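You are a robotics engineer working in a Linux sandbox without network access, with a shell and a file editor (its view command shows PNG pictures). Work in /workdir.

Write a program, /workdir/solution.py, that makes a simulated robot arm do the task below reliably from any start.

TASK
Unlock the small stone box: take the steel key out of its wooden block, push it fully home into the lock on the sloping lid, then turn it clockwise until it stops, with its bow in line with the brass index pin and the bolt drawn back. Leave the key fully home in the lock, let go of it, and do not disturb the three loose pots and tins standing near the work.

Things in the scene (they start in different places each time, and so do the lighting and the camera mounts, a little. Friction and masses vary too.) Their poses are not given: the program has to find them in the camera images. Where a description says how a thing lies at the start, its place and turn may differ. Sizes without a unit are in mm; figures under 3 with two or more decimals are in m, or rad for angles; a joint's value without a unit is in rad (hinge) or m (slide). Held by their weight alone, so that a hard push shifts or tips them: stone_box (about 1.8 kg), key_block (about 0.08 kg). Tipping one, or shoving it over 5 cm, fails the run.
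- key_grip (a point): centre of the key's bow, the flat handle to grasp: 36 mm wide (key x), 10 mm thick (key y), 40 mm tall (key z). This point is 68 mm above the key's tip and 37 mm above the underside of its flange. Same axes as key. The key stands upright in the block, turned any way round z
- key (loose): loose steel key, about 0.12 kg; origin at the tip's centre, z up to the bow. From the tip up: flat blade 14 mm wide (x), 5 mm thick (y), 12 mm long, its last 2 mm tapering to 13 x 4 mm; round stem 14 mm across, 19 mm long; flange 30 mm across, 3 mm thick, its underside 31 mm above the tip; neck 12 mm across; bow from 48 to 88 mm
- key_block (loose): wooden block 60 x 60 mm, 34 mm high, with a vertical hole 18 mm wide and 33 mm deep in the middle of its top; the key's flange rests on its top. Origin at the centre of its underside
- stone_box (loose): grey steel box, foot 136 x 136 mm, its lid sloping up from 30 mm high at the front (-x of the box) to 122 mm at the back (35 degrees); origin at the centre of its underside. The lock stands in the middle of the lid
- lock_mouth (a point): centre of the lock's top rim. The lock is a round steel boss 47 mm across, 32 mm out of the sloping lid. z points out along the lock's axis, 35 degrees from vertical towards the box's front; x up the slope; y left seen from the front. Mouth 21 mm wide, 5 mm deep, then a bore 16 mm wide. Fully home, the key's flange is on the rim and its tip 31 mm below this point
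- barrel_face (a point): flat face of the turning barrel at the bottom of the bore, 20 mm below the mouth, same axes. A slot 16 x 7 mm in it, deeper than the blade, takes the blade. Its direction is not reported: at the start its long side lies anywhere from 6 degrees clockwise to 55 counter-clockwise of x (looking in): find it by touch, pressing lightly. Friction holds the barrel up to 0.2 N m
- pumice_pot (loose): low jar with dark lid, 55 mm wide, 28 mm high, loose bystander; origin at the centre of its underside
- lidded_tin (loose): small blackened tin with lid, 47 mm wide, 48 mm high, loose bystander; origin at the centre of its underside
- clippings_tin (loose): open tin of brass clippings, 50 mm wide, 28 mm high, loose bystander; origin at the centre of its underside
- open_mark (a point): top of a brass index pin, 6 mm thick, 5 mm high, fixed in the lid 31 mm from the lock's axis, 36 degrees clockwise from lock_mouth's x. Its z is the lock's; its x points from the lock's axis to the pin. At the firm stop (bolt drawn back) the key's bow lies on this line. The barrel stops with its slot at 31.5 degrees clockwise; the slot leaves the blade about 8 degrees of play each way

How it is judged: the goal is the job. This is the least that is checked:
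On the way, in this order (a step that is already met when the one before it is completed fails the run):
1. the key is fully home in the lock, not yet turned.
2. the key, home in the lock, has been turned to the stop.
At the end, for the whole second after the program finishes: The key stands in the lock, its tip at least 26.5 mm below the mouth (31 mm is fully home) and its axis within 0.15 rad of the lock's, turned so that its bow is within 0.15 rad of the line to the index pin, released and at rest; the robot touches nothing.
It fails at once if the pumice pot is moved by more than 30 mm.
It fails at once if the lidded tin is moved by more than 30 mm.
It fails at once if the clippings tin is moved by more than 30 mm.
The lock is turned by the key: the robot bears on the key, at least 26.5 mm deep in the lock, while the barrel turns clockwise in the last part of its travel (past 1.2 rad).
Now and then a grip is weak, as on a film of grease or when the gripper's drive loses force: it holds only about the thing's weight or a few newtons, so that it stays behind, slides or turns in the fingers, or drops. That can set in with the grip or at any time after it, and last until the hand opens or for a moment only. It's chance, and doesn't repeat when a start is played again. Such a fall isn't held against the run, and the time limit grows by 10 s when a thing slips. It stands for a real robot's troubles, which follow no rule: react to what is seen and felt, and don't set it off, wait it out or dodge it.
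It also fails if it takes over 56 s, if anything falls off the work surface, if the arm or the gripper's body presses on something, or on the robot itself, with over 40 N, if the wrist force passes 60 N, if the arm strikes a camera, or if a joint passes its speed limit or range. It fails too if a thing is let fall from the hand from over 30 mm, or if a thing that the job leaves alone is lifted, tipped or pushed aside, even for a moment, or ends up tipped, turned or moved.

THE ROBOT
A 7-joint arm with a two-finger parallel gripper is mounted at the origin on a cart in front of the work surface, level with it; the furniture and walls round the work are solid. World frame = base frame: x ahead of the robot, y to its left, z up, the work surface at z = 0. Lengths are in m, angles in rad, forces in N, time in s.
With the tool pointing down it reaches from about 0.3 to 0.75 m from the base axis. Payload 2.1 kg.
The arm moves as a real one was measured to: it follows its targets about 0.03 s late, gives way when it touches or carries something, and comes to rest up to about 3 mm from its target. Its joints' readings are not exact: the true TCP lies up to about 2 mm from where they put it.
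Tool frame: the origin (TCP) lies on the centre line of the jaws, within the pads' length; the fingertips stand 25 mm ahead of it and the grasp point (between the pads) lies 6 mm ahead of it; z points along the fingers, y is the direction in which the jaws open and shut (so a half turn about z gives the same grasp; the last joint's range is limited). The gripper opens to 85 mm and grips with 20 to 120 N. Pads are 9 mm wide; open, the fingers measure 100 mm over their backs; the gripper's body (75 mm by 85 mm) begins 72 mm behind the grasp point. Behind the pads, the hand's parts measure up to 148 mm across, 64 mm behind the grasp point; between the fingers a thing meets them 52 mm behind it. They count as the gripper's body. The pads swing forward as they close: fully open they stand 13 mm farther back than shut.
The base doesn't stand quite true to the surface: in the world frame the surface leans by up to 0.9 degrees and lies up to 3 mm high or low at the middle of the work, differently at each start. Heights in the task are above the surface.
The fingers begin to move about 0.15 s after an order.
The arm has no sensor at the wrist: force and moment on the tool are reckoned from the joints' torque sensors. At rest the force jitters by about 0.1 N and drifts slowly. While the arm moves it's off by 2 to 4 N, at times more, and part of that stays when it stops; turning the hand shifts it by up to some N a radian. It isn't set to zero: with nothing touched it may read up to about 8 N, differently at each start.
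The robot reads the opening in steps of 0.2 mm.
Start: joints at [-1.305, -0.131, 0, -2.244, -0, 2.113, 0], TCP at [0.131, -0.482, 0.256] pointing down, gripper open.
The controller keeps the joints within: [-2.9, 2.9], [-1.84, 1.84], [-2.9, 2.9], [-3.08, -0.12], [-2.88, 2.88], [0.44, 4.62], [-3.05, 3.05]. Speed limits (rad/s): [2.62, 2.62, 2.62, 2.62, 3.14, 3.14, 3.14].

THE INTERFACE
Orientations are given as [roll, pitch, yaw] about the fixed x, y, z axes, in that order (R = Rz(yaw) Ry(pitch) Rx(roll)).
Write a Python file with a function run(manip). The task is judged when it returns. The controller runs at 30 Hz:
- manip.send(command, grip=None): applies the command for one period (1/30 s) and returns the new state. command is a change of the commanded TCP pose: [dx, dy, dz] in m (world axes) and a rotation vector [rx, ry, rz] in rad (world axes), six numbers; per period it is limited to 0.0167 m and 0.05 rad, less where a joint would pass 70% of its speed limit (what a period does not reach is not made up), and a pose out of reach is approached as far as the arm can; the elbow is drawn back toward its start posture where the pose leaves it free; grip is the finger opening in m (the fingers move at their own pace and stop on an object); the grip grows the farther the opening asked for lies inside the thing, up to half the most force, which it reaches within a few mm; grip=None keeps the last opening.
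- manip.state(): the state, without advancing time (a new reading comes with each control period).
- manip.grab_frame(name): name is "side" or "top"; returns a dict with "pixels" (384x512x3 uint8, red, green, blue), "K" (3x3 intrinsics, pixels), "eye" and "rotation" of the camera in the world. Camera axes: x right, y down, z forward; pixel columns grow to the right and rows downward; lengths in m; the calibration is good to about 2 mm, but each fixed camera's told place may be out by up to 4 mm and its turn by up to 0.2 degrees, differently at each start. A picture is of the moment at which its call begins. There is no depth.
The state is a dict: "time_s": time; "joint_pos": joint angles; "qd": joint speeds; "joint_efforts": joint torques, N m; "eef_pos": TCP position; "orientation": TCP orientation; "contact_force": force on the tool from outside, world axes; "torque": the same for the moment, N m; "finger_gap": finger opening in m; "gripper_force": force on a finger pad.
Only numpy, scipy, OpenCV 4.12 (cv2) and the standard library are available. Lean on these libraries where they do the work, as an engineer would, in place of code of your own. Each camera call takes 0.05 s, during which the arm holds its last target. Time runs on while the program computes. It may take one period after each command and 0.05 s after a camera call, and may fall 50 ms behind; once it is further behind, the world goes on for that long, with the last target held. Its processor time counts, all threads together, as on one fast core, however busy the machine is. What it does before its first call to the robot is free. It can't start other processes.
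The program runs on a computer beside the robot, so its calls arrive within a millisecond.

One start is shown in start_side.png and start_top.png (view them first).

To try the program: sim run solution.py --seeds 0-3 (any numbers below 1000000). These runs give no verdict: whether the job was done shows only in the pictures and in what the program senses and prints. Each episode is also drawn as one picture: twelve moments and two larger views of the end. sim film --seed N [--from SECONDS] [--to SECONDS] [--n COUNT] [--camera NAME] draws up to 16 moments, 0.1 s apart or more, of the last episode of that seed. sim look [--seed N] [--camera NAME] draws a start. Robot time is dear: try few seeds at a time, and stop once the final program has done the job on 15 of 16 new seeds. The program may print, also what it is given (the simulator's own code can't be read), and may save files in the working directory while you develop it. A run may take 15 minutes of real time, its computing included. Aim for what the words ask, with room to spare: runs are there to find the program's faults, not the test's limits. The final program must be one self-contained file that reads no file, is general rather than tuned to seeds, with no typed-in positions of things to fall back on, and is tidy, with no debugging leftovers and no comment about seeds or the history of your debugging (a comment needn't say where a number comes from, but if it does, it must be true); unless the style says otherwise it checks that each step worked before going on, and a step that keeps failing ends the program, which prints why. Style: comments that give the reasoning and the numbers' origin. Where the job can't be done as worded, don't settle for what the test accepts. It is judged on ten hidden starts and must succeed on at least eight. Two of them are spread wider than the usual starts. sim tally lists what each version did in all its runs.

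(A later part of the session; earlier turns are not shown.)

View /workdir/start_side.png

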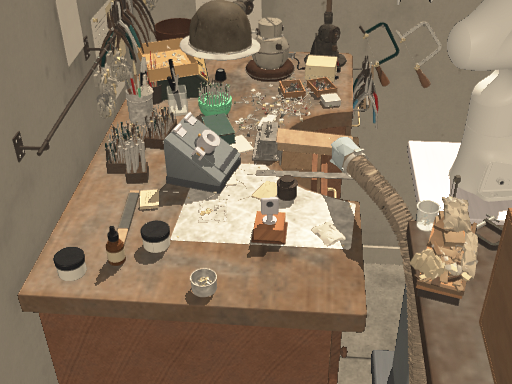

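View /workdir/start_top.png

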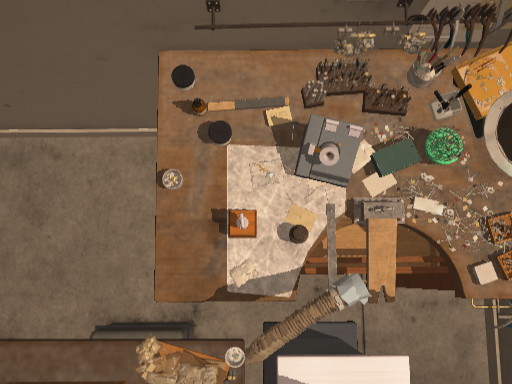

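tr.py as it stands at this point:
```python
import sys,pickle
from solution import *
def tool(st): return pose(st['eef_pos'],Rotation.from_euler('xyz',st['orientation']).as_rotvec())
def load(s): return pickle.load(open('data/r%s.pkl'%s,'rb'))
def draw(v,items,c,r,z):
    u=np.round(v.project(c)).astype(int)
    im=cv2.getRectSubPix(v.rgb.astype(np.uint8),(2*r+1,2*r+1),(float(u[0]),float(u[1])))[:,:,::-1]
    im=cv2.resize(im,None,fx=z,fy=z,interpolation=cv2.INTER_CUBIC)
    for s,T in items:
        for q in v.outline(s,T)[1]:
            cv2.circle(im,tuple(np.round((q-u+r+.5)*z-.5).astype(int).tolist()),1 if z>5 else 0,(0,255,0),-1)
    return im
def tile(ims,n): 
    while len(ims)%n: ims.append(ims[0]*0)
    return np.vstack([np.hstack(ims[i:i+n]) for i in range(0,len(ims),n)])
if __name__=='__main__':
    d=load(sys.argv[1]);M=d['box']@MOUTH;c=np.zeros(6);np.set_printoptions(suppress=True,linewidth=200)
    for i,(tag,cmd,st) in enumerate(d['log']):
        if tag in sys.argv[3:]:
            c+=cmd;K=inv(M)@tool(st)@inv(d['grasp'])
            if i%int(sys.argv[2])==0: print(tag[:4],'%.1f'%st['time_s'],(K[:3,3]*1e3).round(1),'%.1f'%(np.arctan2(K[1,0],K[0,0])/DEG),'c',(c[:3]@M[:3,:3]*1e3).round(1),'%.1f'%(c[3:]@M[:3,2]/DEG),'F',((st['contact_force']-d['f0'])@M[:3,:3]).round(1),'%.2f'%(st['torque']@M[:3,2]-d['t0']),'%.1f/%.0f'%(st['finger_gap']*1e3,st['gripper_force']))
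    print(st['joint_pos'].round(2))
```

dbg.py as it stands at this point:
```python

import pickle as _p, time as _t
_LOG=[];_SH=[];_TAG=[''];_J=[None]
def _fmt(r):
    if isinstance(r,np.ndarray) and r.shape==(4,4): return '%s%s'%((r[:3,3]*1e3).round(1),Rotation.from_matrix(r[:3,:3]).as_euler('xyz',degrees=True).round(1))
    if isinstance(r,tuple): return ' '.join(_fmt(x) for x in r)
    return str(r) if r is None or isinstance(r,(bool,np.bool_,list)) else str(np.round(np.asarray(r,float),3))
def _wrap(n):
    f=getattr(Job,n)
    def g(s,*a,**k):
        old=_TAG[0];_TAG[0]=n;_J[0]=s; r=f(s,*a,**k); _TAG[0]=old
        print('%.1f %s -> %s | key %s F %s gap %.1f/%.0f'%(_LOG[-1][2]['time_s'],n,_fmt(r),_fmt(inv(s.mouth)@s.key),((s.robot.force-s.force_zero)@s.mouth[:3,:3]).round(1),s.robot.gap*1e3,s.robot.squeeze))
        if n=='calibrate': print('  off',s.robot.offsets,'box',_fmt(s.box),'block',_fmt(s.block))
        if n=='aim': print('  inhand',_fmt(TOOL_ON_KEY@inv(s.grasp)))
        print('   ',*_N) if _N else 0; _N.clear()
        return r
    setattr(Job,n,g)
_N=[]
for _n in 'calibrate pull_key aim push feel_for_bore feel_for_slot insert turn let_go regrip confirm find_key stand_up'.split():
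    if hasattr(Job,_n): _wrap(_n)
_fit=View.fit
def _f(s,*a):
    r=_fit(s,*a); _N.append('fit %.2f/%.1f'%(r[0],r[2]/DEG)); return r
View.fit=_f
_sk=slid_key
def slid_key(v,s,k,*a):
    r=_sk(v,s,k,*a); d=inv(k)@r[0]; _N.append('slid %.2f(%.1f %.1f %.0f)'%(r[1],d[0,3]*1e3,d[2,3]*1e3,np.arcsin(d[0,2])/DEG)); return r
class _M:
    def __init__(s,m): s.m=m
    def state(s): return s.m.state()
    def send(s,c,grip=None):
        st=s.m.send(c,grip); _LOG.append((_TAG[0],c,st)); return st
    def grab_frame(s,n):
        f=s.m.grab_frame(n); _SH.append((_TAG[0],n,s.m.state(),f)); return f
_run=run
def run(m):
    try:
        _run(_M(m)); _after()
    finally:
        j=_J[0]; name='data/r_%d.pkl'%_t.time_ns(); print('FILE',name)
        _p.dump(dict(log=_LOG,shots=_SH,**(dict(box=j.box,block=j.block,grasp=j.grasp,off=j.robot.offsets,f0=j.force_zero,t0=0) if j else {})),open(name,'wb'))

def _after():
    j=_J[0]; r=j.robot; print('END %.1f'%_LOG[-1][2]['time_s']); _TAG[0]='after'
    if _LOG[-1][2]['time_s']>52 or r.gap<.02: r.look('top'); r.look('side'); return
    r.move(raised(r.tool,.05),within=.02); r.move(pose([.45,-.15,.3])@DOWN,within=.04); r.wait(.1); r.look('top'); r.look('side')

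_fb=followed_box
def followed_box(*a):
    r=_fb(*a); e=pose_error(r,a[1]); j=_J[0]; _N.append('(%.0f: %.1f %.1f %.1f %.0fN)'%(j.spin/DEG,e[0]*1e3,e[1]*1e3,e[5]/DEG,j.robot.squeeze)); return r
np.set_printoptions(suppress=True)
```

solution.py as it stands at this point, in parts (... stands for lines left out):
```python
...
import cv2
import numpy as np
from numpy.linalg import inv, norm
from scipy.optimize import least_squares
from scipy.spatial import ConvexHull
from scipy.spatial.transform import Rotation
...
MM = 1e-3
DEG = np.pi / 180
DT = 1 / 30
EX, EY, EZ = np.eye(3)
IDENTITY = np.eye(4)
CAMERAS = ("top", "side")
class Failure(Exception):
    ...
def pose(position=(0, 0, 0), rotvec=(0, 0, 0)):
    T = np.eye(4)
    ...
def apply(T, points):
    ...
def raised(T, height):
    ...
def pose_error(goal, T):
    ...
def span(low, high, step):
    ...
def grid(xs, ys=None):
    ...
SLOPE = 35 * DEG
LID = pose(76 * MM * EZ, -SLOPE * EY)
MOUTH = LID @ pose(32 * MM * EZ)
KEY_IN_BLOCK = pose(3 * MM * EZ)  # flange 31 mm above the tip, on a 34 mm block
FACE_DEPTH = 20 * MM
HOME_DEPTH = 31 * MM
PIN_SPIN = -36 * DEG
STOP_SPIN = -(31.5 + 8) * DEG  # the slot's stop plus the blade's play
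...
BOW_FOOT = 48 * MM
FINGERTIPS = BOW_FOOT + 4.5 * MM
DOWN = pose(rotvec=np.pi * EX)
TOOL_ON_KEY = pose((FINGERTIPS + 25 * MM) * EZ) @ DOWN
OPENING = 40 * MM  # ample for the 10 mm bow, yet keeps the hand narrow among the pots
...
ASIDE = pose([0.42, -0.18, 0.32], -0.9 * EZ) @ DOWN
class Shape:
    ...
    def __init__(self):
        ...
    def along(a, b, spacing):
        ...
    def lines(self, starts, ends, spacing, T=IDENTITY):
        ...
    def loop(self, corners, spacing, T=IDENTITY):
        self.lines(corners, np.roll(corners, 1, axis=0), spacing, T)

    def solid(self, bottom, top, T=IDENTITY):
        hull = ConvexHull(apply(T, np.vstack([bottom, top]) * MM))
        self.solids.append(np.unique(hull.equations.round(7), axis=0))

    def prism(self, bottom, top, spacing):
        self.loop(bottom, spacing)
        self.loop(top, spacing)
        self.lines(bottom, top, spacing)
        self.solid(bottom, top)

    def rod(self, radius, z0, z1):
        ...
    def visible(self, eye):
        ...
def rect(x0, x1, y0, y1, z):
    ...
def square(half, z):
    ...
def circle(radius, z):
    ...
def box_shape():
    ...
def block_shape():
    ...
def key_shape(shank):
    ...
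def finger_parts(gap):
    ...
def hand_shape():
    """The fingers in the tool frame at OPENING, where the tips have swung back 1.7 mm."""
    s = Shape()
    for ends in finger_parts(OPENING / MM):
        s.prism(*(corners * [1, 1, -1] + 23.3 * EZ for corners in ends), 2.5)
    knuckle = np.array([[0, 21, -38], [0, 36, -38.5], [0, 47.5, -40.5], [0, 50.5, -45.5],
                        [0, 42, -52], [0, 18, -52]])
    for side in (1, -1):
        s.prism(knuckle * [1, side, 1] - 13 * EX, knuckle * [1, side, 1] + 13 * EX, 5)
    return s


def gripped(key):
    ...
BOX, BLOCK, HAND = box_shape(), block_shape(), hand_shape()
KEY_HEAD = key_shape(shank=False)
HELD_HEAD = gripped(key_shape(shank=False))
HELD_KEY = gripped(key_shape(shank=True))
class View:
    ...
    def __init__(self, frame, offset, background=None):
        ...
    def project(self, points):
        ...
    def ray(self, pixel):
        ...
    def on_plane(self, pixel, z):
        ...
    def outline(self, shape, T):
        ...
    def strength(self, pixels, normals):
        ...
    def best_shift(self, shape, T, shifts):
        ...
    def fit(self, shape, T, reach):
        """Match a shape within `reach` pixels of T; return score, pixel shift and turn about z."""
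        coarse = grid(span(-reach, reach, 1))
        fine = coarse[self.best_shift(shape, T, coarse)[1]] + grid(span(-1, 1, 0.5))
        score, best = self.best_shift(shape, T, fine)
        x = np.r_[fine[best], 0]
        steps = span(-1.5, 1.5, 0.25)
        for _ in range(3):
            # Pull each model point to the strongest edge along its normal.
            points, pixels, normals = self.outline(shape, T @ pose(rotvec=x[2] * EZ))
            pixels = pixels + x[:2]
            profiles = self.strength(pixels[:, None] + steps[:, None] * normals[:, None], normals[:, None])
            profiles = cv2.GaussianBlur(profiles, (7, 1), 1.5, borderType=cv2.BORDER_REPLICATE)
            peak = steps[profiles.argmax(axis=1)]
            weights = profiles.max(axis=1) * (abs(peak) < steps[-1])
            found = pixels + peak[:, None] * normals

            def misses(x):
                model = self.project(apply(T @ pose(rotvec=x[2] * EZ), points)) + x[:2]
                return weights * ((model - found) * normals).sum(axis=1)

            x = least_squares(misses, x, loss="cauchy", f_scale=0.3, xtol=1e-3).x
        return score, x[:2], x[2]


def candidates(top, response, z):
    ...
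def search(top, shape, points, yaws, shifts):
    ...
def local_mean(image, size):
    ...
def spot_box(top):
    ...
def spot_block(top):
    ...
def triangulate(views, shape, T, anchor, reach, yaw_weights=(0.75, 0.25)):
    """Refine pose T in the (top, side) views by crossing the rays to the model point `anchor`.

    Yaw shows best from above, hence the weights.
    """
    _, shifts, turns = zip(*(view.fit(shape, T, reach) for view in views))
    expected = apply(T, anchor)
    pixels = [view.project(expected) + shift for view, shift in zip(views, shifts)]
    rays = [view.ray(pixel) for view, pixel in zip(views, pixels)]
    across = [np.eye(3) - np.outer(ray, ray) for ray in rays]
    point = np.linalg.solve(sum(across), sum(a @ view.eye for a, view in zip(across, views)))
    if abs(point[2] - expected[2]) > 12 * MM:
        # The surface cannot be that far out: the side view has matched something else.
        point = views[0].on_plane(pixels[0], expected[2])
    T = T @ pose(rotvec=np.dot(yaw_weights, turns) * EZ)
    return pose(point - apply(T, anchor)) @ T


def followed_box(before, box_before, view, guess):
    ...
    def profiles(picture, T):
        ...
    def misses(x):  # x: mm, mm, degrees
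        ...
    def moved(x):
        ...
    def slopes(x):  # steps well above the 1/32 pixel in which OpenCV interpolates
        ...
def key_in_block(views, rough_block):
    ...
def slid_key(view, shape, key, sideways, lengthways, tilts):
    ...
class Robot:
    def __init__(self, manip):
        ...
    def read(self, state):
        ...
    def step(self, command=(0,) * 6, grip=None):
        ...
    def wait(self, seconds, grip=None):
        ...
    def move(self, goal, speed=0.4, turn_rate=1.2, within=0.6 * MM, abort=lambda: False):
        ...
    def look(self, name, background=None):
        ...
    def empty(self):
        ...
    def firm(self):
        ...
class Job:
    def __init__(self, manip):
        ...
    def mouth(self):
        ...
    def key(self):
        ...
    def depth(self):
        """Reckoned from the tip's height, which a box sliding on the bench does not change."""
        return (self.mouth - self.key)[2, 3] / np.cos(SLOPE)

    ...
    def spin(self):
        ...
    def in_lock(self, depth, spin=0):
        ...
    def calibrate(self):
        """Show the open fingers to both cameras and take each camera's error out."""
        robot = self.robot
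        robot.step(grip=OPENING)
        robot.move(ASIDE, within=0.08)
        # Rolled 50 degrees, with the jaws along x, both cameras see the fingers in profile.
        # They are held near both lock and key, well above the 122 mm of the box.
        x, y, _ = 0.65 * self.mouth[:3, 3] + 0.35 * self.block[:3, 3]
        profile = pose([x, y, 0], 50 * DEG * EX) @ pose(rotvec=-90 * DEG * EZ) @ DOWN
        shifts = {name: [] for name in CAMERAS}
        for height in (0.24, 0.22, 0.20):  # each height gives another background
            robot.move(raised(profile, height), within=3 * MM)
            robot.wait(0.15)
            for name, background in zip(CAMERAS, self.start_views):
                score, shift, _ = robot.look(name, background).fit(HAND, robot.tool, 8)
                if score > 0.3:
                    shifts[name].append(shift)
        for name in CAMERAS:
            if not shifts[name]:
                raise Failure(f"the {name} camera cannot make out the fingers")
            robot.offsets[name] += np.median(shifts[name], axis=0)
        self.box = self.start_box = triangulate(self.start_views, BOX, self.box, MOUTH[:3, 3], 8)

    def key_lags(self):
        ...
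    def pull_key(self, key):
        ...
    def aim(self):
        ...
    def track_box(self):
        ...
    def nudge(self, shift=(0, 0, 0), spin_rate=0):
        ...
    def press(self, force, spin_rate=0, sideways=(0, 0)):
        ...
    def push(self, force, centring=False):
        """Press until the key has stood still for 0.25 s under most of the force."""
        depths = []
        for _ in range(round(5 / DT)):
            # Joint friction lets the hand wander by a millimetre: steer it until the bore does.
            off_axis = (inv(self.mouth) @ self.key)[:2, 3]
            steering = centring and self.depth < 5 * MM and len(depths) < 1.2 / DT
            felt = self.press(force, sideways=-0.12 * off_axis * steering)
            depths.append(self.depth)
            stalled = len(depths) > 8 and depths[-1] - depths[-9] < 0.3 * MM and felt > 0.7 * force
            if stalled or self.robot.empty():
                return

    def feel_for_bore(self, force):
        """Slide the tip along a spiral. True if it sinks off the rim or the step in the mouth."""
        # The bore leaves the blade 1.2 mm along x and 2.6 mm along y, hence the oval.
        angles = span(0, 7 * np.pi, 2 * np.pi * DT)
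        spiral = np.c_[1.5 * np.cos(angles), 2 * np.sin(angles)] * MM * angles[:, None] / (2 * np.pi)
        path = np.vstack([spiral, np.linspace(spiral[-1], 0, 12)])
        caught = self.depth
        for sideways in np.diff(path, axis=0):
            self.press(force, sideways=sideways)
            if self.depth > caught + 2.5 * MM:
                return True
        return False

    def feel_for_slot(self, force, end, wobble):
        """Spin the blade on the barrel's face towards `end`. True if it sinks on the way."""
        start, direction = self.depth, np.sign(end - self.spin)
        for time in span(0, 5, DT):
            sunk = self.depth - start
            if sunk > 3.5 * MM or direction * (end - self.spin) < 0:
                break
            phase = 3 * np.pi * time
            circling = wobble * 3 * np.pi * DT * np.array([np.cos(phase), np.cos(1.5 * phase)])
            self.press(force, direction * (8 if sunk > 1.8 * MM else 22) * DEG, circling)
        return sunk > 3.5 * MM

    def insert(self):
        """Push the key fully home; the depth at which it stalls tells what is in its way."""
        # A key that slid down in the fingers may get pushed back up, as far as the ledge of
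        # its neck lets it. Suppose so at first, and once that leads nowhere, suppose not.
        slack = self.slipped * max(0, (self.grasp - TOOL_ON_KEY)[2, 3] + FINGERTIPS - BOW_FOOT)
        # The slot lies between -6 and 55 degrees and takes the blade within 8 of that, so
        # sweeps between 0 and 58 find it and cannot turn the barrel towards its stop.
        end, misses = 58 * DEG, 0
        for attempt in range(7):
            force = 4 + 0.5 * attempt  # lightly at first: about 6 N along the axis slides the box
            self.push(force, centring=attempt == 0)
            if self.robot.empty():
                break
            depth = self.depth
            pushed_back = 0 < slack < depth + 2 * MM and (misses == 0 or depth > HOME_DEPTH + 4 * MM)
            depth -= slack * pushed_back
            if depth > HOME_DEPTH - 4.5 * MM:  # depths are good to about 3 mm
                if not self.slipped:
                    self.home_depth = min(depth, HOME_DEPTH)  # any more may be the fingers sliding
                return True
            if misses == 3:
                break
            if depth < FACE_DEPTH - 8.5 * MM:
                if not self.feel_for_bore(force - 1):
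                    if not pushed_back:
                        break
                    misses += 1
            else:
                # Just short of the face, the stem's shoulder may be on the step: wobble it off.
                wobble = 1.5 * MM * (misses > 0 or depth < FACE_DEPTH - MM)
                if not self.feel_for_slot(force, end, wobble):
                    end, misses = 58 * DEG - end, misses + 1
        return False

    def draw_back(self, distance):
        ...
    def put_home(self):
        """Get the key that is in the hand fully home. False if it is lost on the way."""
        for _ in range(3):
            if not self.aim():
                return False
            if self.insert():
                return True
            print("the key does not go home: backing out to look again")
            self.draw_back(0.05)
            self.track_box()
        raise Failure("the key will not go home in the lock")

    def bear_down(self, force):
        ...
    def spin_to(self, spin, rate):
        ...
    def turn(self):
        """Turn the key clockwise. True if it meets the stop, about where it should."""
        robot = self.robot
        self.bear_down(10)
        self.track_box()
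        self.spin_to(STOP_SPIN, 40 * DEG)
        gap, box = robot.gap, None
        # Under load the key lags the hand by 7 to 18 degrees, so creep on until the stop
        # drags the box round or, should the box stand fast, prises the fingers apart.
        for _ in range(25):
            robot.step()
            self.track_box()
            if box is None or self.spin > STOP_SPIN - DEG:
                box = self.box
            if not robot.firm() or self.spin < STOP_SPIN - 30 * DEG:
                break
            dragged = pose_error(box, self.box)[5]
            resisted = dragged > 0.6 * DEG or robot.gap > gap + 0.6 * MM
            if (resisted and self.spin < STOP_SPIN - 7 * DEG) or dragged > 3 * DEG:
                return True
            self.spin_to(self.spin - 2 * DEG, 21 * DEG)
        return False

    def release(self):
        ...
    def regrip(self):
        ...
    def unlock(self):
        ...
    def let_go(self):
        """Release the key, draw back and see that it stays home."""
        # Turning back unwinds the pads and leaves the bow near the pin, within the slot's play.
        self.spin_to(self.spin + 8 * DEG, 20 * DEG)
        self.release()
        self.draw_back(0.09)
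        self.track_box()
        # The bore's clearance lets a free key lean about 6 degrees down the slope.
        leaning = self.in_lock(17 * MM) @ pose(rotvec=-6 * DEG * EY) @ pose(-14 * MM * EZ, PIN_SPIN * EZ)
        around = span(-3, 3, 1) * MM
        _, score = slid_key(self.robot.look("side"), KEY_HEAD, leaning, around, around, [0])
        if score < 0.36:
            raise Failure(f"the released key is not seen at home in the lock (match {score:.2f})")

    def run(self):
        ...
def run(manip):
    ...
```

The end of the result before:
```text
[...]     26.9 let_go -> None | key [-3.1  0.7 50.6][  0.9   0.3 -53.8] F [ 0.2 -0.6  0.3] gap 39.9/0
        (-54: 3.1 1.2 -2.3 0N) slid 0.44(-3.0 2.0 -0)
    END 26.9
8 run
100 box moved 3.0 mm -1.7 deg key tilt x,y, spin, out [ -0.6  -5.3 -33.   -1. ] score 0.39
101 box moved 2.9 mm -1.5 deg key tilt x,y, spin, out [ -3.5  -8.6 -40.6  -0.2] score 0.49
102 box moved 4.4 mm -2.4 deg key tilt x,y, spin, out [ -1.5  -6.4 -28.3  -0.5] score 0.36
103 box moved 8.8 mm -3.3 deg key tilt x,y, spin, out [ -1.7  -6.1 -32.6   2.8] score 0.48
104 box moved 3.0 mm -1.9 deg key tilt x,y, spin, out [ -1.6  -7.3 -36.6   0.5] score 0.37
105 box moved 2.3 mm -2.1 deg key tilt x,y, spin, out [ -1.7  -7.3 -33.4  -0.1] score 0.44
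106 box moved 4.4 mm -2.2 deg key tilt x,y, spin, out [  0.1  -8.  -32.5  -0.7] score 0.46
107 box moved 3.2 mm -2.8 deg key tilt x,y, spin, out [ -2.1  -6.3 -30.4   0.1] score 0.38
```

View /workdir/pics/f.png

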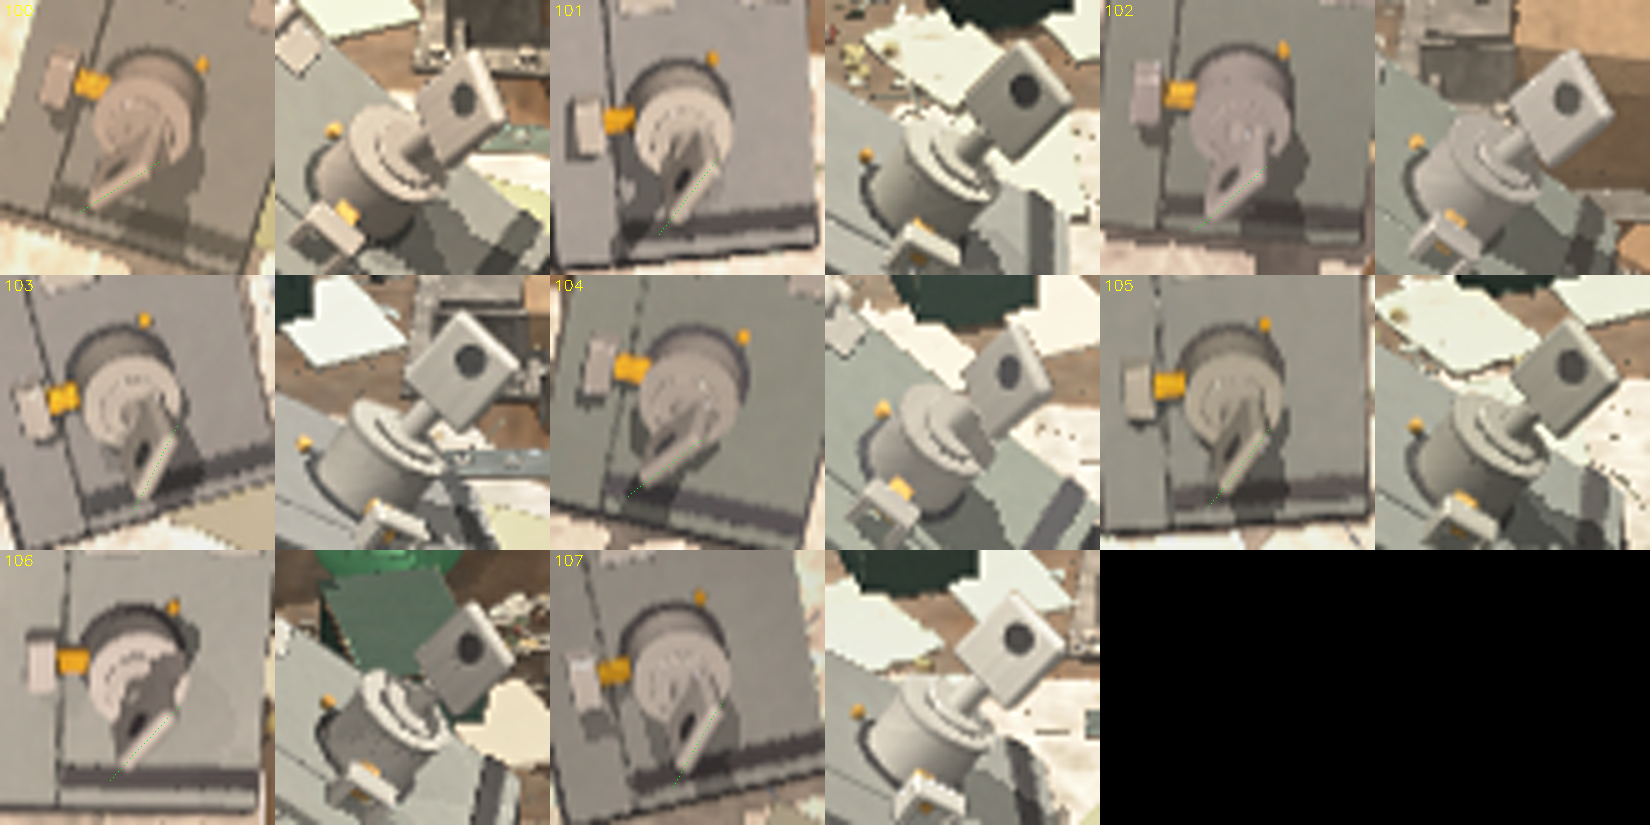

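```bash
cd /workdir; python3 tr.py 103 5 push feel_for_bore feel_for_slot | cut -c1-130; python3 - <<'E'
from tr import *
ims=[]
for s in (103,101):
  d=load(s); v0=[View(f,d['off'][n]) for tag,n,st,f in d['shots'][:2]]
  b=triangulate(v0,BOX,spot_box(View(d['shots'][0][3],np.zeros(2))),MOUTH[:3,3],8)
  print(b[:3,3],[v.fit(BOX,b,3) for v in v0])
  for v in v0: ims.append(draw(v,[(BOX,b)],apply(b,.07*EZ),44,5))
  for i,(tag,n,st,f) in enumerate(d['shots']):
    v=View(f,d['off'][n],v0[n=='side']);P=tool(st)
    if tag=='calibrate': print(n,v.fit(HAND,P,4))
    if tag=='aim': ims.append(cv2.resize(draw(v,[(HELD_KEY,P@inv(d['grasp']))],apply(P,.03*EZ),31,7),(445,445)))
A=tile(ims,4); ims=[]
for s in (11,6,102,107,100,101):
    d=load(s); vs=[View(f,d['off'][n]) for tag,n,st,f in d['shots'] if tag=='after']
    P=triangulate(vs,BOX,d['box'],MOUTH[:3,3],6)@MOUTH@pose(-.017*EZ,-6*DEG*EY)@pose(.073*EZ,PIN_SPIN*EZ)
    X,Y=np.meshgrid(np.linspace(-28,28,296),np.linspace(28,-28,296))
    im=cv2.remap(vs[0].rgb,vs[0].project(apply(P,np.dstack([X,Y,0*X])*MM)).astype(np.float32),None,cv2.INTER_CUBIC).mean(2)
    im=cv2.cvtColor(cv2.normalize(im,None,0,255,cv2.NORM_MINMAX).astype(np.uint8),cv2.COLOR_GRAY2BGR); im[::37,::2]=(0,255,0); ims.append(im)
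cv2.imwrite('pics/m.png',np.vstack([A[:,:1776],tile(ims,6)]))
E
```

View /workdir/pics/m.png

```text
push 13.8 [-5.8 -4.6 12.6] 2.6 c [-0.8  0.2 -1.8] 0.0 F [-0.  -0.2  0.5] 0.58 7.9/58
push 14.0 [-7.6 -4.3 10.5] 2.7 c [-0.9  0.3 -3.9] 0.0 F [-0.9  0.3 -0.2] 0.54 7.9/58
push 14.2 [-7.2 -4.4  8.1] 2.7 c [-0.5  0.3 -6.2] 0.0 F [-1.3  0.1 -0.5] 0.45 7.9/58
push 14.3 [-7.  -4.4  5.8] 2.7 c [-0.5  0.5 -8.6] 0.0 F [-1.1  0.8  0.1] 0.52 7.9/58
push 14.5 [-7.1 -4.2  3.5] 2.7 c [ -0.4   0.6 -10.8] 0.0 F [-1.1  0.2 -0.1] 0.49 7.9/58
push 14.7 [-7.7 -4.2  1.7] 2.7 c [ -0.4   0.7 -12.7] 0.0 F [-1.1 -0.2 -0.2] 0.53 7.9/58
push 14.8 [-7.6 -4.1 -0.7] 2.7 c [ -0.1   0.9 -15. ] 0.0 F [-1.6  0.  -0.5] 0.53 7.9/58
push 15.0 [-7.1 -4.  -1.8] 2.6 c [ -0.1   0.9 -16.1] 0.0 F [-2.2 -0.3  2.9] 0.49 7.9/59
push 15.2 [-7.2 -4.  -1.9] 2.6 c [ -0.1   0.9 -16.6] 0.0 F [-2.3 -0.4  3.9] 0.49 7.9/59
feel 15.3 [-7.1 -4.  -1.9] 2.6 c [  0.    1.2 -16.1] 0.0 F [-2.6 -0.7  3.8] 0.47 7.9/59
feel 15.5 [-7.1 -3.8 -1.8] 2.6 c [ -0.4   1.4 -15.8] 0.0 F [-2.6 -1.3  3.1] 0.46 7.9/58
feel 15.7 [-7.1 -3.8 -1.8] 2.6 c [ -0.8   0.8 -15.9] 0.0 F [-2.6 -1.4  2.9] 0.45 7.9/58
feel 15.8 [-7.2 -4.3 -1.8] 2.7 c [ -0.5  -0.3 -16. ] 0.0 F [-1.9  0.2  2.3] 0.46 7.9/58
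feel 16.0 [-6.8 -5.  -1.9] 2.7 c [  0.6  -0.5 -16.4] 0.0 F [-2.6 -0.3  2.9] 0.48 7.9/59
feel 16.2 [-6.4 -4.6 -2.1] 2.7 c [  1.4   1.  -16.5] 0.0 F [-3.  -1.4  2. ] 0.48 7.9/58
feel 16.3 [-6.1 -2.5 -2.7] 2.7 c [  0.7   3.  -16.9] 0.0 F [-1.4 -2.2  2.5] 0.49 7.9/58
feel 16.5 [-6.3 -2.1 -2.8] 2.7 c [ -1.2   3.2 -16.9] 0.0 F [-1.  -2.   2.8] 0.49 7.9/58
feel 16.7 [-7.1 -2.8 -2.9] 2.7 c [ -2.3   0.8 -17.3] 0.0 F [-0.5 -0.2  2.8] 0.50 7.9/58
feel 16.8 [-7.9 -6.6 -3.3] 2.6 c [ -1.2  -2.  -17.9] 0.0 F [-1.2 -0.6  1.6] 0.47 7.9/58
feel 17.0 [-6.7 -7.5 -3.6] 2.6 c [  1.4  -2.2 -17.9] 0.0 F [-3.8 -0.8  3. ] 0.39 7.9/59
feel 17.2 [-4.2 -4.2 -3.5] 2.7 c [  2.9   1.1 -17.8] 0.0 F [-2.5 -1.3  1.3] 0.46 7.9/58
feel 17.3 [-4.7 -0.7 -4. ] 2.5 c [  1.3   4.8 -18.1] 0.0 F [-1.5 -2.3  2.4] 0.54 7.9/58
feel 17.5 [-6.2  0.9 -4.2] 2.5 c [ -2.    4.9 -18.5] 0.0 F [-0.2  0.1  1.5] 0.58 7.9/58
push 17.7 [-9.1 -2.3 -5.5] 2.6 c [ -3.5   2.8 -20. ] 0.0 F [0.4 0.9 0. ] 0.64 7.9/58
push 17.8 [-8.7 -1.9 -7.6] 2.7 c [ -3.5   2.9 -22.5] 0.0 F [ 1.5  0.9 -0.4] 0.74 7.9/58
push 18.0 [ -8.6  -2.2 -10.4] 2.6 c [ -3.5   3.  -25. ] 0.0 F [ 1.8  1.2 -0.5] 0.81 7.9/58
push 18.2 [ -8.6  -2.  -12.8] 2.6 c [ -3.5   3.1 -27.5] 0.0 F [ 1.7  1.  -0.7] 0.78 7.9/58
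push 18.3 [ -8.5  -2.  -15.3] 2.6 c [ -3.5   3.2 -30. ] 0.0 F [ 1.6 -0.1 -0.8] 0.67 7.9/58
push 18.5 [ -8.5  -1.8 -17.8] 2.6 c [ -3.5   3.2 -32.5] 0.0 F [ 1.9 -0.5  0.1] 0.71 7.9/58
push 18.7 [ -8.1  -1.6 -19.6] 2.6 c [ -3.5   3.3 -33.9] 0.0 F [ 0.5 -0.3  5.1] 0.71 7.9/59
push 18.8 [ -8.1  -1.7 -19.5] 2.6 c [ -3.5   3.3 -33.9] 0.0 F [ 0.8 -0.2  4.1] 0.73 7.9/59
feel 19.0 [ -8.2  -1.4 -19.4] 5.0 c [ -3.5   3.3 -34.4] 2.9 F [0.1 0.2 3.1] 0.63 7.9/59
feel 19.2 [ -8.   -1.3 -19.7] 8.6 c [ -3.5   3.4 -34.7] 6.6 F [1.2 0.4 4.1] 0.81 7.9/59
feel 19.3 [ -8.   -1.3 -19.8] 12.3 c [ -3.5   3.4 -34.6] 10.3 F [0.7 0.5 4.8] 0.76 7.9/58
feel 19.5 [ -8.   -1.3 -20. ] 16.0 c [ -3.6   3.5 -35. ] 13.9 F [ 0.1 -0.3  0. ] 0.63 7.9/58
feel 19.7 [ -8.4  -2.  -22.7] 19.0 c [ -3.6   3.6 -37.3] 16.7 F [ 0.2 -0.3 -1.2] 0.60 7.9/58
push 19.8 [ -8.5  -2.1 -25.4] 19.6 c [ -3.6   3.7 -39.8] 16.9 F [ 0.2 -0.2 -0.9] 0.62 7.9/58
push 20.0 [ -8.5  -2.1 -27.7] 19.6 c [ -3.6   3.7 -42.3] 16.9 F [ 0.3  0.  -0.7] 0.65 7.9/58
push 20.2 [ -8.6  -2.1 -30.3] 19.6 c [ -3.6   3.8 -44.8] 16.9 F [ 0.2 -1.  -0.5] 0.55 7.9/58
push 20.3 [ -8.1  -1.9 -30.6] 19.6 c [ -3.6   3.8 -45.4] 16.9 F [-1.2 -1.   4.3] 0.48 7.9/59
[ 0.5  -0.38 -0.72 -2.28 -0.23  2.02 -0.04]
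[0.52902068 0.15560527 0.00340061] [(np.float32(0.62410706), array([-0.02139335,  0.14075488]), np.float64(0.003310063056838729)), (np.float32(0.5885521), array([0.03282543, 0.24574967]), np.float64(-0.014671194817489871))]
top (np.float32(0.46883607), array([-0.56777179,  0.25057165]), np.float64(-0.04197047452559656))
side (np.float32(0.5267414), array([ 0.57409122, -1.28078049]), np.float64(-0.014926686595067518))
top (np.float32(0.44630617), array([-0.56244701,  0.53305181]), np.float64(-0.043828923456593935))
side (np.float32(0.5424252), array([0.3788234 , 1.59239987]), np.float64(-0.0006386618450287547))
top (np.float32(0.46241182), array([-0.21627427,  0.56376591]), np.float64(-0.03824504942540454))
side (np.float32(0.5678709), array([ 0.74422032, -0.6024076 ]), np.float64(-0.018085380814961173))
[ 0.61740723  0.18013801 -0.0032589 ] [(np.float32(0.65291876), array([ 0.04228142, -0.11023102]), np.float64(0.006789124225047448)), (np.float32(0.5778969), array([0.27897571, 0.12652206]), np.float64(-0.013775207479380555))]
top (np.float32(0.43827456), array([-0.31082768,  0.27174271]), np.float64(-0.13309799119176532))
side (np.float32(0.5399045), array([0.47750392, 1.47027654]), np.float64(-0.0520652941378113))
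top (np.float32(0.45090157), array([0.76966136, 0.51655142]), np.float64(-0.0792407102796369))
side (np.float32(0.5310211), array([0.36581946, 1.67482015]), np.float64(-0.03003448299526898))
top (np.float32(0.4508879), array([0.20655568, 0.59032237]), np.float64(-0.17245291929794726))
side (np.float32(0.46025538), array([0.5537021 , 2.03156902]), np.float64(-0.042506593554450245))
```

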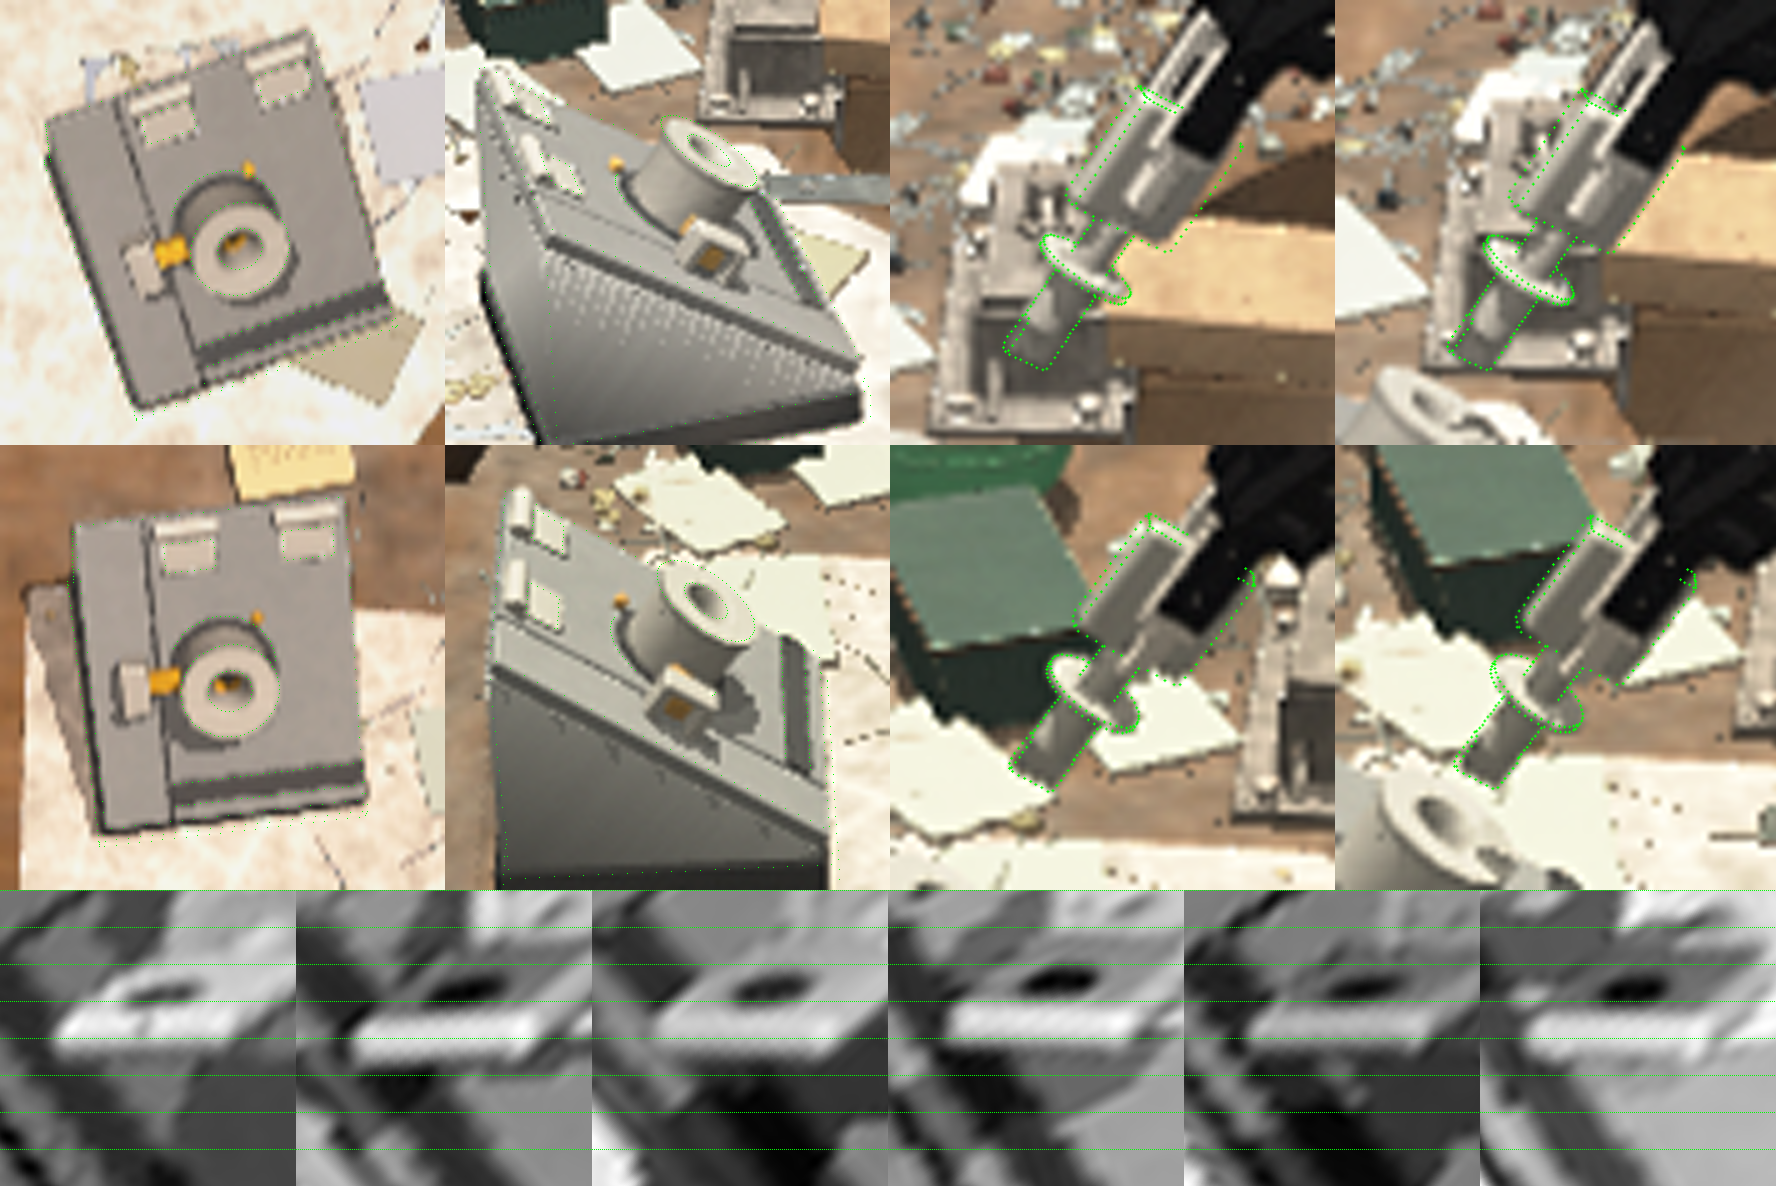

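```bash
cd /workdir; cat > t9.py <<'E'
from tr import *
import time
for s in range(100,108):
  d=load(s); v0=[View(f,d['off'][n]) for tag,n,st,f in d['shots'][:2]]; o={'top':[],'side':[]};t=time.time()
  for tag,n,st,f in d['shots']:
    if tag=='calibrate':
        v=View(f,d['off'][n],v0[n=='side']); r=v.locate(HAND,tool(st),8); o[n].append([*r[1],r[0]])
  print(s,*[np.array(x).T.round(2).tolist() for x in o.values()],round(time.time()-t,2))
E
python3 - <<'E'
t=open('solution.py').read()
def sub(a,b,new):
    global t
    i=t.index(a); j=t.index(b,i) if b else len(t); t=t[:i]+new+t[j:]
def rep(a,b):
    global t
    assert a in t,a; t=t.replace(a,b)
sub("    def fit(","        steps = span",'''    def locate(self, shape, T, reach):
        """Score and pixel shift of a shape's best match within about `reach` pixels of T."""
        coarse = grid(span(-reach, reach, 1))
        # The coarse match can be some way out along a long edge, so the fine grid is wide.
        wide = min(reach, 3)
        fine = coarse[self.best_shift(shape, T, coarse)[1]] + grid(span(-wide, wide, 0.25))
        score, best = self.best_shift(shape, T, fine)
        return score, fine[best]

    def fit(self, shape, T, reach):
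        """Like locate(), but finer: returns the pixel shift and a turn about the shape's z."""
        x = np.r_[self.locate(shape, T, reach)[1], 0]
''')
rep("        return score, x[:2], x[2]","        return x[:2], x[2]")
rep("    _, shifts, turns = zip","    shifts, turns = zip")
rep("score, shift, _ = robot.look(name, background).fit(HAND","score, shift = robot.look(name, background).locate(HAND")
sub("    def prism(","    def rod(",'''    def prism(self, bottom, top, spacing, side_spacing=None):
        self.loop(bottom, spacing)
        self.loop(top, spacing)
        self.lines(bottom, top, side_spacing or spacing)
        self.solid(bottom, top)

''')
rep("        s.prism(*(corners * [1, 1, -1] + 23.3 * EZ for corners in ends), 2.5)","        # Only the short ends fix the fingers lengthways, so they get more weight.\n        s.prism(*(corners * [1, 1, -1] + 23.3 * EZ for corners in ends), 1.5, 5)")
rep("+ 13 * EX, 5)","+ 13 * EX, 3, 10)")
rep('''            depth = self.depth
            pushed_back''','''            self.track_box()
            depth = self.depth
            pushed_back''')
sub('        """Reckoned from the tip','    @property\n    def spin','''        return -(inv(self.mouth) @ self.key)[2, 3]

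    @property
    def descent(self):
        """Like depth, but from the tip's height: it does not grow when the box slides away."""
        return (self.mouth - self.key)[2, 3] / np.cos(SLOPE)

''')
rep("depths.append(self.depth)","depths.append(self.descent)")
rep("caught = self.depth","caught = self.descent");rep("self.depth > caught","self.descent > caught")
rep("start, direction = self.depth","start, direction = self.descent");rep("sunk = self.depth - start","sunk = self.descent - start")
rep("self.spin + 8 * DEG","self.spin + 6 * DEG")
rep("by 7 to 18 degrees","by 7 to 22 degrees");rep("STOP_SPIN - 30 * DEG","STOP_SPIN - 33 * DEG")
rep("# Turning back unwinds the pads and leaves the bow near the pin, within the slot's play.","# Easing back unloads the pads, and stays well within the slot's play.")
open('solution.py','w').write(t)
t=open('dbg.py').read()
t=t.replace("_fit=View.fit","_fit=View.locate").replace("View.fit=_f","View.locate=_f").replace("'fit %.2f/%.1f'%(r[0],r[2]/DEG)","'fit %.2f'%r[0]")
open('dbg.py','w').write(t)
E
python3 t9.py
```

```text
100 [[-0.25, 0.25, 0.0], [0.5, 0.5, 0.75], [0.38, 0.39, 0.37]] [[0.25, 0.75, 0.5], [0.75, 0.5, 1.75], [0.48, 0.46, 0.48]] 0.23
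101 [[0.75, 1.75, 1.5], [0.5, 0.5, 1.0], [0.37, 0.38, 0.38]] [[0.75, 0.5, 0.5], [1.5, 1.5, 2.25], [0.48, 0.45, 0.39]] 0.22
102 [[-0.5, 0.25, 0.25], [0.5, 1.0, 1.0], [0.4, 0.38, 0.4]] [[0.25, 0.25, 0.75], [1.75, 2.0, 3.5], [0.44, 0.45, 0.44]] 0.21
103 [[-0.75, 0.25, 0.0], [0.5, 0.25, 0.75], [0.4, 0.38, 0.4]] [[0.5, 0.25, 0.5], [-1.0, 0.75, -1.25], [0.45, 0.46, 0.49]] 0.22
104 [[0.0, 1.5, 1.0], [0.5, 0.5, 0.75], [0.41, 0.41, 0.41]] [[0.25, 0.25, 0.75], [0.75, 1.75, 1.75], [0.46, 0.48, 0.47]] 0.2
105 [[-0.25, 0.75, 0.75], [0.5, 0.5, 0.75], [0.41, 0.42, 0.42]] [[0.5, 0.5, 0.5], [1.0, 0.75, 1.25], [0.5, 0.45, 0.44]] 0.2
106 [[0.5, 0.5, 0.5], [0.5, 0.5, 0.75], [0.42, 0.43, 0.44]] [[0.75, 0.5, 0.75], [1.25, 1.25, 1.75], [0.44, 0.46, 0.49]] 0.2
107 [[0.25, 0.5, 0.75], [0.0, 0.25, 0.5], [0.4, 0.4, 0.38]] [[0.75, 0.5, 1.0], [1.25, 1.25, 1.25], [0.51, 0.45, 0.44]] 0.2
```

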